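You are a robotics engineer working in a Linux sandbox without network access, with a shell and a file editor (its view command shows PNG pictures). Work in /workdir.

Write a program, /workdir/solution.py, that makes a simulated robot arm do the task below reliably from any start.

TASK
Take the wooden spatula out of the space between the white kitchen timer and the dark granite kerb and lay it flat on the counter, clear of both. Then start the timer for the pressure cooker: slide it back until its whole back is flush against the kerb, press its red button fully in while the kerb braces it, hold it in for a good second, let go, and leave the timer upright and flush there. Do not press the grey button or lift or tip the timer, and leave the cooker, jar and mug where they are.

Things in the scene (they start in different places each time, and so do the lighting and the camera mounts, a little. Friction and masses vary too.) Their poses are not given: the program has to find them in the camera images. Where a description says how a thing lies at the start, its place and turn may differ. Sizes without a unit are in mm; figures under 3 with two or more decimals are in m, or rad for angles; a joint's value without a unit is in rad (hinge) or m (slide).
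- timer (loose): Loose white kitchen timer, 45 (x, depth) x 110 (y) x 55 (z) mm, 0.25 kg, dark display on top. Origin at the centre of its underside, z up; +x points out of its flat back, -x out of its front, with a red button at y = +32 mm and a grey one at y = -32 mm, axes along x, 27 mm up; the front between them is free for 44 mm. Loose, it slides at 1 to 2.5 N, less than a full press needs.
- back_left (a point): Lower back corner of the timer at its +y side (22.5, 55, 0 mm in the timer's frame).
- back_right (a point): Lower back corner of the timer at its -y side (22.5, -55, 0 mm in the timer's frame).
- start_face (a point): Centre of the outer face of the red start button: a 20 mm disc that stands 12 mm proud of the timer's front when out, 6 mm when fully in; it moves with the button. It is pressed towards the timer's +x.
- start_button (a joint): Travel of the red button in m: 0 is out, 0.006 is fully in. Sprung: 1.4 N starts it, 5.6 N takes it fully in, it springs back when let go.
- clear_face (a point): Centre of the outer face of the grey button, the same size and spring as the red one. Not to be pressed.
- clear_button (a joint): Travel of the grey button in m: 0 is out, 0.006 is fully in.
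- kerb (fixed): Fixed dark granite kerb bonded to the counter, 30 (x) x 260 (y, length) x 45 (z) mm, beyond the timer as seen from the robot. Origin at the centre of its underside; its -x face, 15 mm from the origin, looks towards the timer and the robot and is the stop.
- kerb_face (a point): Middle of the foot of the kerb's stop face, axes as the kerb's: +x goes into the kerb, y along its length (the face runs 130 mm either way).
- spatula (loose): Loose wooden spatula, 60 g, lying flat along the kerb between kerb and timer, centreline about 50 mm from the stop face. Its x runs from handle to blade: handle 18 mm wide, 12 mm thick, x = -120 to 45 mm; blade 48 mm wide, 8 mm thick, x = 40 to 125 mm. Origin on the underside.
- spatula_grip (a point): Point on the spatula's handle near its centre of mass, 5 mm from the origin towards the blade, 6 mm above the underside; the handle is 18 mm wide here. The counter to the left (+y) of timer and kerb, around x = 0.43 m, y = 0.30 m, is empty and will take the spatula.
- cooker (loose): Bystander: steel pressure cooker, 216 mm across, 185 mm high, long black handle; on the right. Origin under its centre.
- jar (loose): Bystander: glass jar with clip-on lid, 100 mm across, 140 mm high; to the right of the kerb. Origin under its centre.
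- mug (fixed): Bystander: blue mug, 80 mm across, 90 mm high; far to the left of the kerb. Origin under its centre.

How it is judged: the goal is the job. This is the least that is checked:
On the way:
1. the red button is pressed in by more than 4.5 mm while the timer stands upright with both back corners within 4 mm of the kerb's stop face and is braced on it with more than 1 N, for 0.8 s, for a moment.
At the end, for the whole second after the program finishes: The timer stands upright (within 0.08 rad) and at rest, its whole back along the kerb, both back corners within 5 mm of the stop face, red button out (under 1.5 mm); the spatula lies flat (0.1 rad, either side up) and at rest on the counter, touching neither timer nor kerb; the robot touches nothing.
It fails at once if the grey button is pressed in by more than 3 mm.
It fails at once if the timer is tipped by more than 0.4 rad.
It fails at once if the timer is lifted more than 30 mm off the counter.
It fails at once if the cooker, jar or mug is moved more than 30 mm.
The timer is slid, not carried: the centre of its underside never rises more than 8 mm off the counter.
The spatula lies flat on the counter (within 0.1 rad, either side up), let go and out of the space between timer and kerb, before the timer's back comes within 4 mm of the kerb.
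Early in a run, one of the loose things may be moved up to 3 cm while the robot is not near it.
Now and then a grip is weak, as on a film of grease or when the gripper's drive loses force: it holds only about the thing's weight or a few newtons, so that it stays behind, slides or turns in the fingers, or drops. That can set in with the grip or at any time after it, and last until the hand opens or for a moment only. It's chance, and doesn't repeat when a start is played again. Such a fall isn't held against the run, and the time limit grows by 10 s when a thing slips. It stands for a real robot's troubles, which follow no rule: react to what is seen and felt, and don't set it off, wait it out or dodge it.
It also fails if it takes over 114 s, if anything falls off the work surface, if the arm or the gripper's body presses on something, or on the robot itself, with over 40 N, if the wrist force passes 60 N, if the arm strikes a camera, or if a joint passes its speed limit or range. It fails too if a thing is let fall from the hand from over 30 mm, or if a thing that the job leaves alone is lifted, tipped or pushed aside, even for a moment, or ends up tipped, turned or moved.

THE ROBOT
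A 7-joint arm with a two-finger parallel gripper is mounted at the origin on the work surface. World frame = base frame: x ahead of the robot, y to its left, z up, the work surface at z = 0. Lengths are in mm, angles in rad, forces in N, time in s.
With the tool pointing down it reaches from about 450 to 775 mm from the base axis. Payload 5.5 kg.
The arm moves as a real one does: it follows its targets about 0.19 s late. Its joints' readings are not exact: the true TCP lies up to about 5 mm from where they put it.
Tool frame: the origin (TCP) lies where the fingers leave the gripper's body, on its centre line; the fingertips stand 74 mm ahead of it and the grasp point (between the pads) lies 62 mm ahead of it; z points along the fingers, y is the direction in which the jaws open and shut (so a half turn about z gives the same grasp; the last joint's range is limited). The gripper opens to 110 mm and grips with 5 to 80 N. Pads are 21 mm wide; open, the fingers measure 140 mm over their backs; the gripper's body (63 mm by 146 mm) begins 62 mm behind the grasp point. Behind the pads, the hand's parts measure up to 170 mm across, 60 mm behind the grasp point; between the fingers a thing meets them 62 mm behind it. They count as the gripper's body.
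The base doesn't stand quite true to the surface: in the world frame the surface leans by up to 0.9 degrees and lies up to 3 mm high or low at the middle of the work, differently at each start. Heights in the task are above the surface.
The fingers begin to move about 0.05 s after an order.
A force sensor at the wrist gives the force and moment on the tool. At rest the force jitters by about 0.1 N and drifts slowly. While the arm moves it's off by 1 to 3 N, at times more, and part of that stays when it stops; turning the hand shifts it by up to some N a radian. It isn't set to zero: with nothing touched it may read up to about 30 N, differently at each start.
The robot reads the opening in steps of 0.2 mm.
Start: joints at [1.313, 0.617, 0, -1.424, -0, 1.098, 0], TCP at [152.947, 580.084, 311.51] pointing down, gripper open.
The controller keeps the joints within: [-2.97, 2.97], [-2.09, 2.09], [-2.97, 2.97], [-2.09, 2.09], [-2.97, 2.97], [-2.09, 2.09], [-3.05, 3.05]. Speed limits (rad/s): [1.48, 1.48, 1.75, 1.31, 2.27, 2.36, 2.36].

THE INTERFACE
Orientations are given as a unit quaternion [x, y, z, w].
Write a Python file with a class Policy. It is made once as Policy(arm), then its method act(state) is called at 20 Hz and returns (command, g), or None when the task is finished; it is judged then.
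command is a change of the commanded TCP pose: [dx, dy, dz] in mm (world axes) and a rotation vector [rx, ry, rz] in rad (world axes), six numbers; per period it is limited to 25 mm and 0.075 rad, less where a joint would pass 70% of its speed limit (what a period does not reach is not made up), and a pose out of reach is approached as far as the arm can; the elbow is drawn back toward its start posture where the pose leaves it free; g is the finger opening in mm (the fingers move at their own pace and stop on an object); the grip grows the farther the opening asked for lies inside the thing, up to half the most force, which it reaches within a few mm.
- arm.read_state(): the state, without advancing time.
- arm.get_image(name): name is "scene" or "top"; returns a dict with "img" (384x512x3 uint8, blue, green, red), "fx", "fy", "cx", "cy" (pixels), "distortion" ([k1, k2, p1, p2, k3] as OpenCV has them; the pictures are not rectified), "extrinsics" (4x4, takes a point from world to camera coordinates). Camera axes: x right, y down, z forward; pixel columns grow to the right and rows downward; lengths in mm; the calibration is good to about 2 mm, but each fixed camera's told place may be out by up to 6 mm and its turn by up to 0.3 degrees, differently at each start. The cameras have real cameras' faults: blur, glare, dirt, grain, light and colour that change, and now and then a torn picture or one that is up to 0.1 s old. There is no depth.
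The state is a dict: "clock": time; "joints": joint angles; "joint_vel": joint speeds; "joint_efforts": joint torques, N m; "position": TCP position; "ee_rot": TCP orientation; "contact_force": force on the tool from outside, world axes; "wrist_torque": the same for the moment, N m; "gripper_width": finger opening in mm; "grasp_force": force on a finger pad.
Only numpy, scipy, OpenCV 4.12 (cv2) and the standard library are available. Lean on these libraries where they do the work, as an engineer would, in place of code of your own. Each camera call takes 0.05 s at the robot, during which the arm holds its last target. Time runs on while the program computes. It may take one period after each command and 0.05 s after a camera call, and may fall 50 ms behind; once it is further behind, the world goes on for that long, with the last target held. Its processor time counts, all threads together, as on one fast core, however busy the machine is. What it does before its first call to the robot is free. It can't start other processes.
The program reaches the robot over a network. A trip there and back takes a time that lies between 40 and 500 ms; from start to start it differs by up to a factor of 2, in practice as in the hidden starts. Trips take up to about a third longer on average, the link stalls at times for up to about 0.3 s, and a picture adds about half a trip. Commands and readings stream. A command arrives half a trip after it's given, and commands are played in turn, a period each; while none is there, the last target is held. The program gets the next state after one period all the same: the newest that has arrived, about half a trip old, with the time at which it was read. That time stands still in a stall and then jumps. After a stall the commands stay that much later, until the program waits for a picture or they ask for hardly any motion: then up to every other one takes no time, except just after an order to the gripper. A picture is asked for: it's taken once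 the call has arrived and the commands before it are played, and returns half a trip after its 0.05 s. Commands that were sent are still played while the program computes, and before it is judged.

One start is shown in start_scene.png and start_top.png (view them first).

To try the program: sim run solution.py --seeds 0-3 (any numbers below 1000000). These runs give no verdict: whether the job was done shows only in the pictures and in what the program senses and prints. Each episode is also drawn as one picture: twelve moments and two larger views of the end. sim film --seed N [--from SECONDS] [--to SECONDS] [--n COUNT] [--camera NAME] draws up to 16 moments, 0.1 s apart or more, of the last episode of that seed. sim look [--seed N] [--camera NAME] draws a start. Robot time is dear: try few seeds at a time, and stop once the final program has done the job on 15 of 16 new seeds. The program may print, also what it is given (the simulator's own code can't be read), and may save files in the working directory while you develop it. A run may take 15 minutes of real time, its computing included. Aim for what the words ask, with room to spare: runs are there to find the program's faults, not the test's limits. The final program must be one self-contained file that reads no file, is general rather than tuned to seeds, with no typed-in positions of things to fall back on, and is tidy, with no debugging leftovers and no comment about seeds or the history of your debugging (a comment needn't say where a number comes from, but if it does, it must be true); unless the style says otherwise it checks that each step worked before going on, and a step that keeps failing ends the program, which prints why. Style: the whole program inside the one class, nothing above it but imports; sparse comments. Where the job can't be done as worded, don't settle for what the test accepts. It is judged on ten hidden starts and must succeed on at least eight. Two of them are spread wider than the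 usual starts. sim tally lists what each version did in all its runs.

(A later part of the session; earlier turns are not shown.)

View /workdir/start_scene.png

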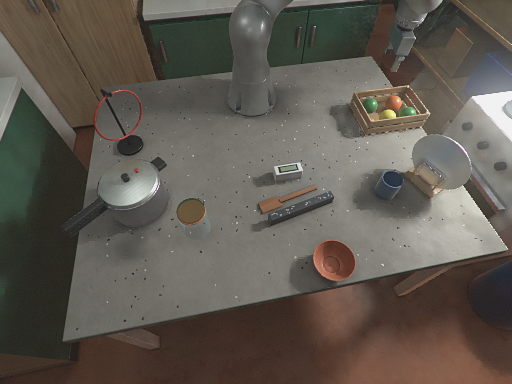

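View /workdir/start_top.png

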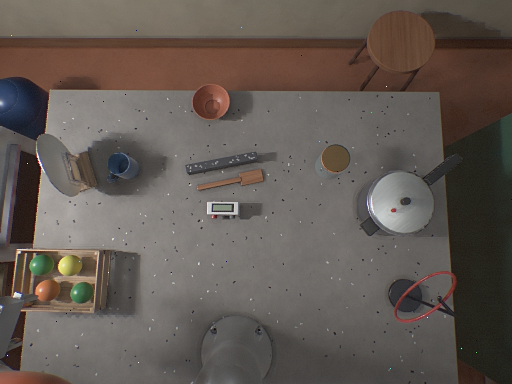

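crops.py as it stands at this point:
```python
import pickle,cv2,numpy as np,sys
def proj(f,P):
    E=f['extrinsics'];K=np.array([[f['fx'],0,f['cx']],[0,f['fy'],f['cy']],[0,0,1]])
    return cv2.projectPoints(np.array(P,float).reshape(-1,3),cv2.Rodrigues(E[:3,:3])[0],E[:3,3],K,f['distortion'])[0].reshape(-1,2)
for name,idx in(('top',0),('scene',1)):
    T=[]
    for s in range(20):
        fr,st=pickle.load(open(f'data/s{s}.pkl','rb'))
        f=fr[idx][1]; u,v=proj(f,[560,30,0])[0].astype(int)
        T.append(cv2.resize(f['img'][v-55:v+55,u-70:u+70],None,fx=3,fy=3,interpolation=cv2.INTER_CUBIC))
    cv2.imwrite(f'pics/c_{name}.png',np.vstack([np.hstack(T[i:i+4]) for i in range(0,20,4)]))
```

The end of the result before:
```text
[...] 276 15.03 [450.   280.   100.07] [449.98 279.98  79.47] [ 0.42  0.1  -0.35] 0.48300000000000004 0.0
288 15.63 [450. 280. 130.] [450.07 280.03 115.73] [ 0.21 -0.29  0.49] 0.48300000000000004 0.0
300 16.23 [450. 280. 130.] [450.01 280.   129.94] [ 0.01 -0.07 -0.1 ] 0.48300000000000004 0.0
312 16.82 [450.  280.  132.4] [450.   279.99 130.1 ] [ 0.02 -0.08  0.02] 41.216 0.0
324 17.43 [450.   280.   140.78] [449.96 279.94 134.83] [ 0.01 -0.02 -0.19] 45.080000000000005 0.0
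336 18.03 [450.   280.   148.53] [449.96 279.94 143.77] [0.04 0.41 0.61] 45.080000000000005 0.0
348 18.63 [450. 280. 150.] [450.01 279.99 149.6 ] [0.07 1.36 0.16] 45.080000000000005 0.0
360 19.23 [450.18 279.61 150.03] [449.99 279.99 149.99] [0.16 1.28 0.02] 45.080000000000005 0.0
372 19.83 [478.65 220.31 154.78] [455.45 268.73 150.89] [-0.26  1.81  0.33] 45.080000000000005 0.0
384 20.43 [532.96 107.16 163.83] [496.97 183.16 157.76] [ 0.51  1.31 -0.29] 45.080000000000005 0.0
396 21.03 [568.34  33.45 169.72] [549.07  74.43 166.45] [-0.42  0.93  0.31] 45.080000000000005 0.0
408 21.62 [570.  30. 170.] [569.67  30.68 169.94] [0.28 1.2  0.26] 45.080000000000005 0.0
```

```bash
cd /workdir; cat > vis.py <<'E'
import cv2, numpy as np
from scipy.optimize import minimize
class V:
    # name: height of the matched plane, half sizes, rectangles (x0, x1, y0, y1, value)
    MODELS = {
        "timer": (55, (30, 62), [(-22.5, 22.5, -55, 55, 0.5), (-15, 15, -40, 40, -0.8), (-10, 10, -34, 34, 0.15)]),
        "spatula": (9, (140, 38), [(-120, 45, -9, 9, 1), (40, 125, -24, 24, 1)]),
        "kerb": (45, (30, 146), [(-15, 15, -130, 130, 1)]),
    }
    @staticmethod
    def rot(a): return np.array([[np.cos(a), -np.sin(a)], [np.sin(a), np.cos(a)]])
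    def patch(self, cam, img, pose, z, half, step):
        plane = np.zeros((4, 3))
        turn = self.rot(pose[2])
        plane[:2, :2] = turn * step
        plane[:, 2] = [*(pose[:2] - turn @ half), z, 1]
        K = np.array([[cam["fx"], 0, cam["cx"]], [0, cam["fy"], cam["cy"]], [0, 0, 1]])
        size = tuple(int(2 * h / step) + 1 for h in half)
        maps = cv2.initUndistortRectifyMap(K, cam["distortion"], np.linalg.inv(cam["extrinsics"][:3] @ plane), np.eye(3), size, cv2.CV_32FC1)
        return cv2.remap(img, *maps, cv2.INTER_LINEAR, borderMode=cv2.BORDER_REPLICATE)
    def template(self, name, half, step, yaw=0.0):
        from scipy.special import ndtr
        y, x = np.mgrid[-half[1]:half[1] + .01:step, -half[0]:half[0] + .01:step]
        x, y = np.tensordot(self.rot(-yaw), [x, y], 1)
        t = np.zeros(x.shape)
        for x0, x1, y0, y1, v in self.MODELS[name][2]:
            a = (ndtr((x - x0) / 2.3) - ndtr((x - x1) / 2.3)) * (ndtr((y - y0) / 2.3) - ndtr((y - y1) / 2.3))
            t += a * (v - t)
        return t.astype(np.float32)
    def feature(self, name, img):
        img = img.astype(np.float32)
        if name == "spatula":
            return (img[..., 2] - 0.5 * img[..., 1] - 0.5 * img[..., 0]) / (img.mean(2) + 20)
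        g = img.mean(2)
        return g
    def search(self, name, cam, centre, half, yaws, step=4):
        z, th, _ = self.MODELS[name]
        view = self.patch(cam, cv2.GaussianBlur(self.feature(name, cam["img"]),(0,0),.5), np.array([*centre, 0]), z, half, step)
        best = (-1,)
        for a in yaws:
            h = np.ceil(np.abs(self.rot(a)) @ th / step) * step
            _, s, _, at = cv2.minMaxLoc(cv2.matchTemplate(view, self.template(name, h, step, a), cv2.TM_CCOEFF_NORMED))
            if s > best[0]: best = s, np.array([*(np.array(centre) - half + h + np.array(at) * step), a])
        return best
    def refine(self, name, cam, pose):
        z, half, _ = self.MODELS[name]
        if name=='timer': half=(22,54)
        f = self.feature(name, cam["img"]); t = self.template(name, half, 2)
        t=(t-t.mean()).ravel(); t/=np.linalg.norm(t)
        def cost(p):
            v=self.patch(cam, f, p*[1,1,.01], z, half, 2).ravel(); v=v-v.mean()
            return -v@t/(np.linalg.norm(v)+1e-9)
        p=pose*[1,1,100]
        r = minimize(cost, p, method="Nelder-Mead", options=dict(initial_simplex=p + np.vstack([np.zeros(3), 3*np.eye(3)]), xatol=.1, fatol=1e-3))
        return -r.fun, r.x*[1,1,.01]
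if __name__=='__main__':
    import pickle,time
    np.set_printoptions(precision=3,suppress=True,linewidth=200)
    v=V(); acc={}; out={}
    for s in range(20):
        fr,st=pickle.load(open(f'data/s{s}.pkl','rb'))
        for name,yaws in(('timer',np.arange(-1.5,1.6,.12)),('spatula',np.arange(-3.14,3.14,.1))):
            o=[];t0=time.process_time()
            for i in (0,1):
                cam=fr[i][1]
                s0,p=v.search(name,cam,(540,80),(300,440),yaws); s1,p=v.refine(name,cam,p); o.append((s0,s1,p))
                z,h,_=v.MODELS[name]
                acc.setdefault((name,i),[]).append(v.patch(cam,cam['img'],p,z,(45,70) if name=='timer' else (140,45),.25 if name=='timer' else .5))
            out[s,name]=[x[2] for x in o]
            print(s,name,np.array([x[:2] for x in o]).ravel(),o[0][2],o[1][2]-o[0][2],round(time.process_time()-t0,2))
    pickle.dump(out,open('data/poses.pkl','wb'))
    A=[np.mean(acc['timer',i],0) for i in (0,1)];B=np.vstack([np.mean(acc['spatula',i],0) for i in (0,1)])
    cv2.imwrite('pics/avg.png',np.hstack(A+[cv2.copyMakeBorder(B,0,561-362,0,0,0)]))
    g=A[0].mean(2); print(g[280,::4].round()); print(g[::4,180].round())
E
python3 vis.py
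```

View /workdir/pics/avg.png

```text
0 timer [0.637 0.879 0.485 0.872] [511.316 -20.074   0.223] [ 8.011 -8.742  0.01 ] 0.08
0 spatula [0.96  0.981 0.933 0.986] [627.098 -11.17   -1.308] [ 10.181 -10.099   0.018] 0.13
1 timer [0.726 0.874 0.684 0.92 ] [523.122 125.501  -0.186] [-17.453   2.38    0.026] 0.07
1 spatula [0.834 0.819 0.894 0.943] [618.862  98.364  -1.92 ] [-14.129   0.116   0.02 ] 0.13
2 timer [0.627 0.886 0.588 0.869] [500.166  42.326  -0.472] [-7.265  3.562  0.018] 0.07
2 spatula [0.971 0.988 0.976 0.977] [600.663  12.31   -1.856] [-5.454  4.443  0.022] 0.13
3 timer [0.604 0.895 0.695 0.895] [492.37   57.476  -0.363] [-1.476 -2.533  0.02 ] 0.07
3 spatula [0.979 0.994 0.917 0.928] [616.413  78.184  -1.736] [ 0.781 -1.744  0.023] 0.13
4 timer [0.693 0.882 0.661 0.855] [500.575  12.798  -0.125] [2.476 2.073 0.01 ] 0.08
4 spatula [0.973 0.995 0.959 0.981] [625.384  -0.991  -1.521] [2.616 3.421 0.011] 0.13
5 timer [0.658 0.848 0.58  0.895] [535.498 -17.526  -0.424] [-5.037  1.479  0.009] 0.07
5 spatula [0.973 0.995 0.953 0.964] [641.174 -35.711  -1.833] [-0.16   1.363  0.014] 0.14
6 timer [0.637 0.888 0.64  0.868] [465.721  41.481   0.108] [ 8.331 -0.452 -0.004] 0.07
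6 spatula [0.967 0.995 0.958 0.971] [558.058  62.382  -1.427] [10.145 -0.76   0.009] 0.14
7 timer [0.757 0.874 0.593 0.887] [495.818  -0.533  -0.161] [1.463 2.706 0.008] 0.07
7 spatula [0.95  0.972 0.922 0.947] [587.611 -38.326  -1.609] [4.251 2.853 0.01 ] 0.14
8 timer [0.701 0.872 0.749 0.908] [540.225  50.094   0.001] [-4.6    5.162  0.001] 0.07
8 spatula [0.978 0.995 0.969 0.978] [652.084   6.666  -1.761] [-2.634  4.541  0.016] 0.13
9 timer [0.539 0.894 0.596 0.896] [544.201 -15.662   0.368] [-9.366  1.464  0.015] 0.07
9 spatula [0.938 0.965 0.983 0.984] [645.913 -28.522  -1.452] [-6.838  1.697  0.012] 0.13
10 timer [0.715 0.875 0.731 0.886] [ 455.954 -121.273   -0.046] [1.327 5.09  0.012] 0.07
10 spatula [0.963 0.995 0.936 0.984] [571.383 -96.435  -1.804] [3.383 5.952 0.019] 0.13
11 timer [0.566 0.899 0.589 0.854] [497.656  83.096  -0.388] [ 6.009 -4.742  0.002] 0.06
11 spatula [0.968 0.984 0.963 0.977] [619.089  97.307  -1.762] [ 5.671 -4.905 -0.001] 0.13
12 timer [0.35  0.82  0.575 0.855] [457.894 121.976  -0.479] [ 5.119 -4.496  0.012] 0.08
12 spatula [0.886 0.912 0.975 0.972] [569.846  67.797  -1.853] [ 7.263 -2.216  0.007] 0.13
13 timer [0.624 0.895 0.715 0.882] [518.146 132.127  -0.392] [-6.124 -2.861 -0.004] 0.07
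13 spatula [0.9   0.973 0.928 0.974] [642.188 116.365  -1.687] [-4.199 -3.407  0.009] 0.13
14 timer [0.601 0.902 0.638 0.885] [474.086   8.077   0.328] [ 1.427 -1.022  0.003] 0.07
14 spatula [0.941 0.992 0.884 0.927] [575.964  31.25   -1.396] [ 3.126 -1.173  0.008] 0.13
15 timer [0.624 0.902 0.707 0.879] [464.441  77.933  -0.35 ] [ 2.433 -2.108  0.011] 0.07
15 spatula [0.972 0.994 0.942 0.988] [579.997  97.5    -1.811] [ 3.588 -2.131  0.019] 0.13
16 timer [0.637 0.903 0.668 0.871] [521.885 -60.205   0.084] [5.94  9.82  0.005] 0.07
16 spatula [0.982 0.981 0.974 0.983] [627.667 -23.732  -1.643] [7.499 9.772 0.008] 0.13
17 timer [0.692 0.868 0.688 0.892] [ 494.825 -100.43    -0.037] [10.193 -6.371  0.026] 0.07
17 spatula [0.993 0.994 0.966 0.975] [ 612.131 -130.872   -1.644] [12.143 -6.573  0.021] 0.14
18 timer [0.56  0.906 0.691 0.867] [482.239 174.493  -0.215] [3.424 1.372 0.013] 0.08
18 spatula [0.951 0.995 0.932 0.987] [566.613 125.077  -1.802] [5.181 1.214 0.011] 0.14
19 timer [0.602 0.854 0.645 0.913] [480.758 225.51   -0.243] [-9.969 -1.502  0.007] 0.07
19 spatula [0.982 0.994 0.957 0.963] [594.471 207.925  -1.839] [-8.086 -2.967  0.011] 0.13
[118. 116. 114. 112. 110. 108. 107. 106. 106. 104. 102.  99.  97.  95.  93.  92.  92.  94.  98. 105. 116. 133. 155. 178. 197. 206. 211. 211. 203. 182. 154. 120.  94.  82.  84.  99. 120. 139. 151.
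 155. 155. 154. 153. 152. 152. 152. 152. 152. 153. 153. 155. 156. 156. 150. 137. 119.  99.  86.  86. 106. 139. 173. 199. 209. 205. 191. 170. 146. 127. 115. 112. 113. 116. 119. 122. 125. 127. 129.
 130. 132. 133. 135. 136. 138. 139. 141. 142. 142. 142. 142. 142.]
[ 99.  97.  96.  93.  91.  90.  90.  91.  92.  92.  93.  97. 101. 110. 122. 139. 159. 179. 194. 204. 205. 205. 204. 203. 204. 205. 206. 205. 202. 192. 171. 138. 103.  76.  66.  67.  73.  85. 104.
 125. 143. 152. 154. 154. 153. 152. 151. 150. 150. 150. 150. 151. 151. 152. 152. 152. 152. 152. 151. 151. 152. 151. 152. 152. 152. 152. 152. 152. 152. 152. 152. 151. 151. 151. 151. 151. 151. 151.
 152. 152. 152. 152. 152. 152. 152. 152. 152. 152. 152. 152. 152. 152. 152. 152. 153. 153. 155. 157. 160. 163. 161. 145. 123.  99.  83.  79.  89. 107. 136. 167. 193. 207. 211. 210. 209. 208. 207.
 207. 207. 208. 209. 209. 206. 197. 185. 167. 151. 140. 133. 134. 136. 137. 139. 140. 141. 142. 143. 143. 143. 144. 145.]
[ WARN:0@3.419] global loadsave.cpp:1063 imwrite_ Unsupported depth image for selected encoder is fallbacked to CV_8U.
```

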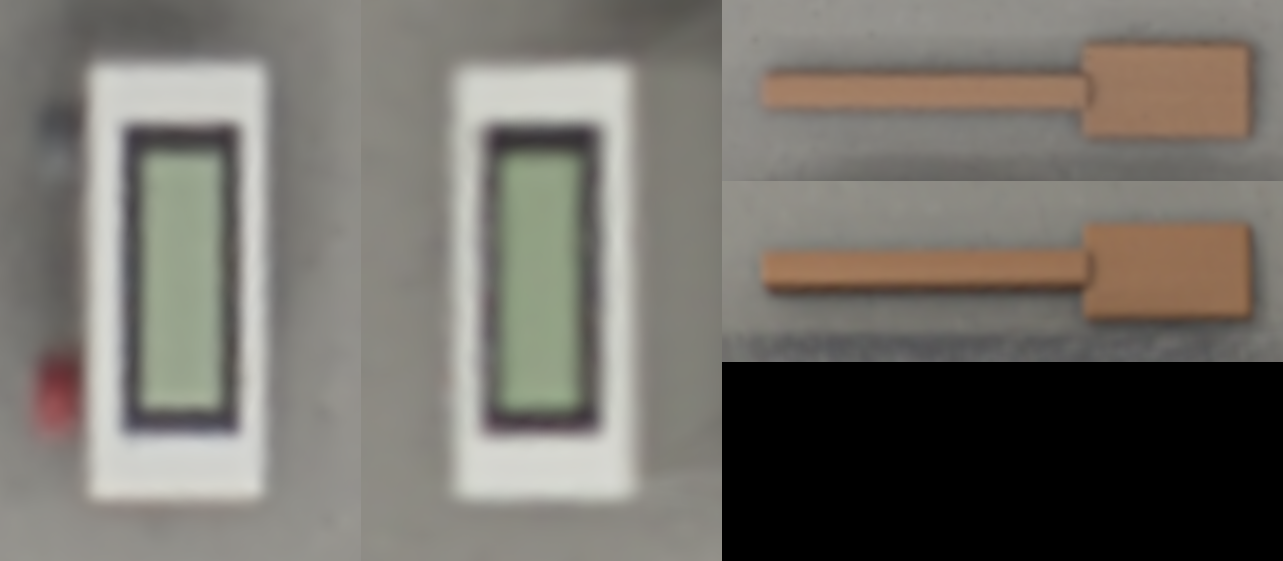

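```bash
cd /workdir; cat > kerb.py <<'E'
from vis import *
import pickle
from scipy.special import ndtr
np.set_printoptions(precision=3,suppress=True,linewidth=200)
v=V(); P=pickle.load(open('data/poses.pkl','rb'))
def feats(cam):
    g=np.log(cam['img'].astype('f4').mean(2)+10)
    o=cv2.morphologyEx(cv2.GaussianBlur(g,(0,0),.5),cv2.MORPH_OPEN,np.ones((4,4)))
    return g,o
T=[]
for s in range(20):
    fr,st=pickle.load(open(f'data/s{s}.pkl','rb'))
    row=[]
    for i in (0,1):
        cam=dict(fr[i][1]); 
        g,o=feats(cam)
        sp=P[s,'spatula'][i]; a=sp[2]+np.pi/2
        p0=np.r_[sp[:2]+v.rot(a)@[65,0],a]
        A=v.patch(cam,g,p0,45,(50,180),2);B=v.patch(cam,o,p0,45,(50,180),2)
        m=np.median(A)
        row+= [np.clip((A-m)*160+150,0,255),np.clip((B-m)*160+150,0,255),np.clip((A-B)*400,0,255)]
    T.append(np.hstack(row))
cv2.imwrite('pics/k.png',cv2.resize(np.vstack([np.hstack(T[i:i+4]) for i in range(0,20,4)]).astype('u1'),None,fx=1.5,fy=1.5))
E
python3 kerb.py
```

View /workdir/pics/k.png

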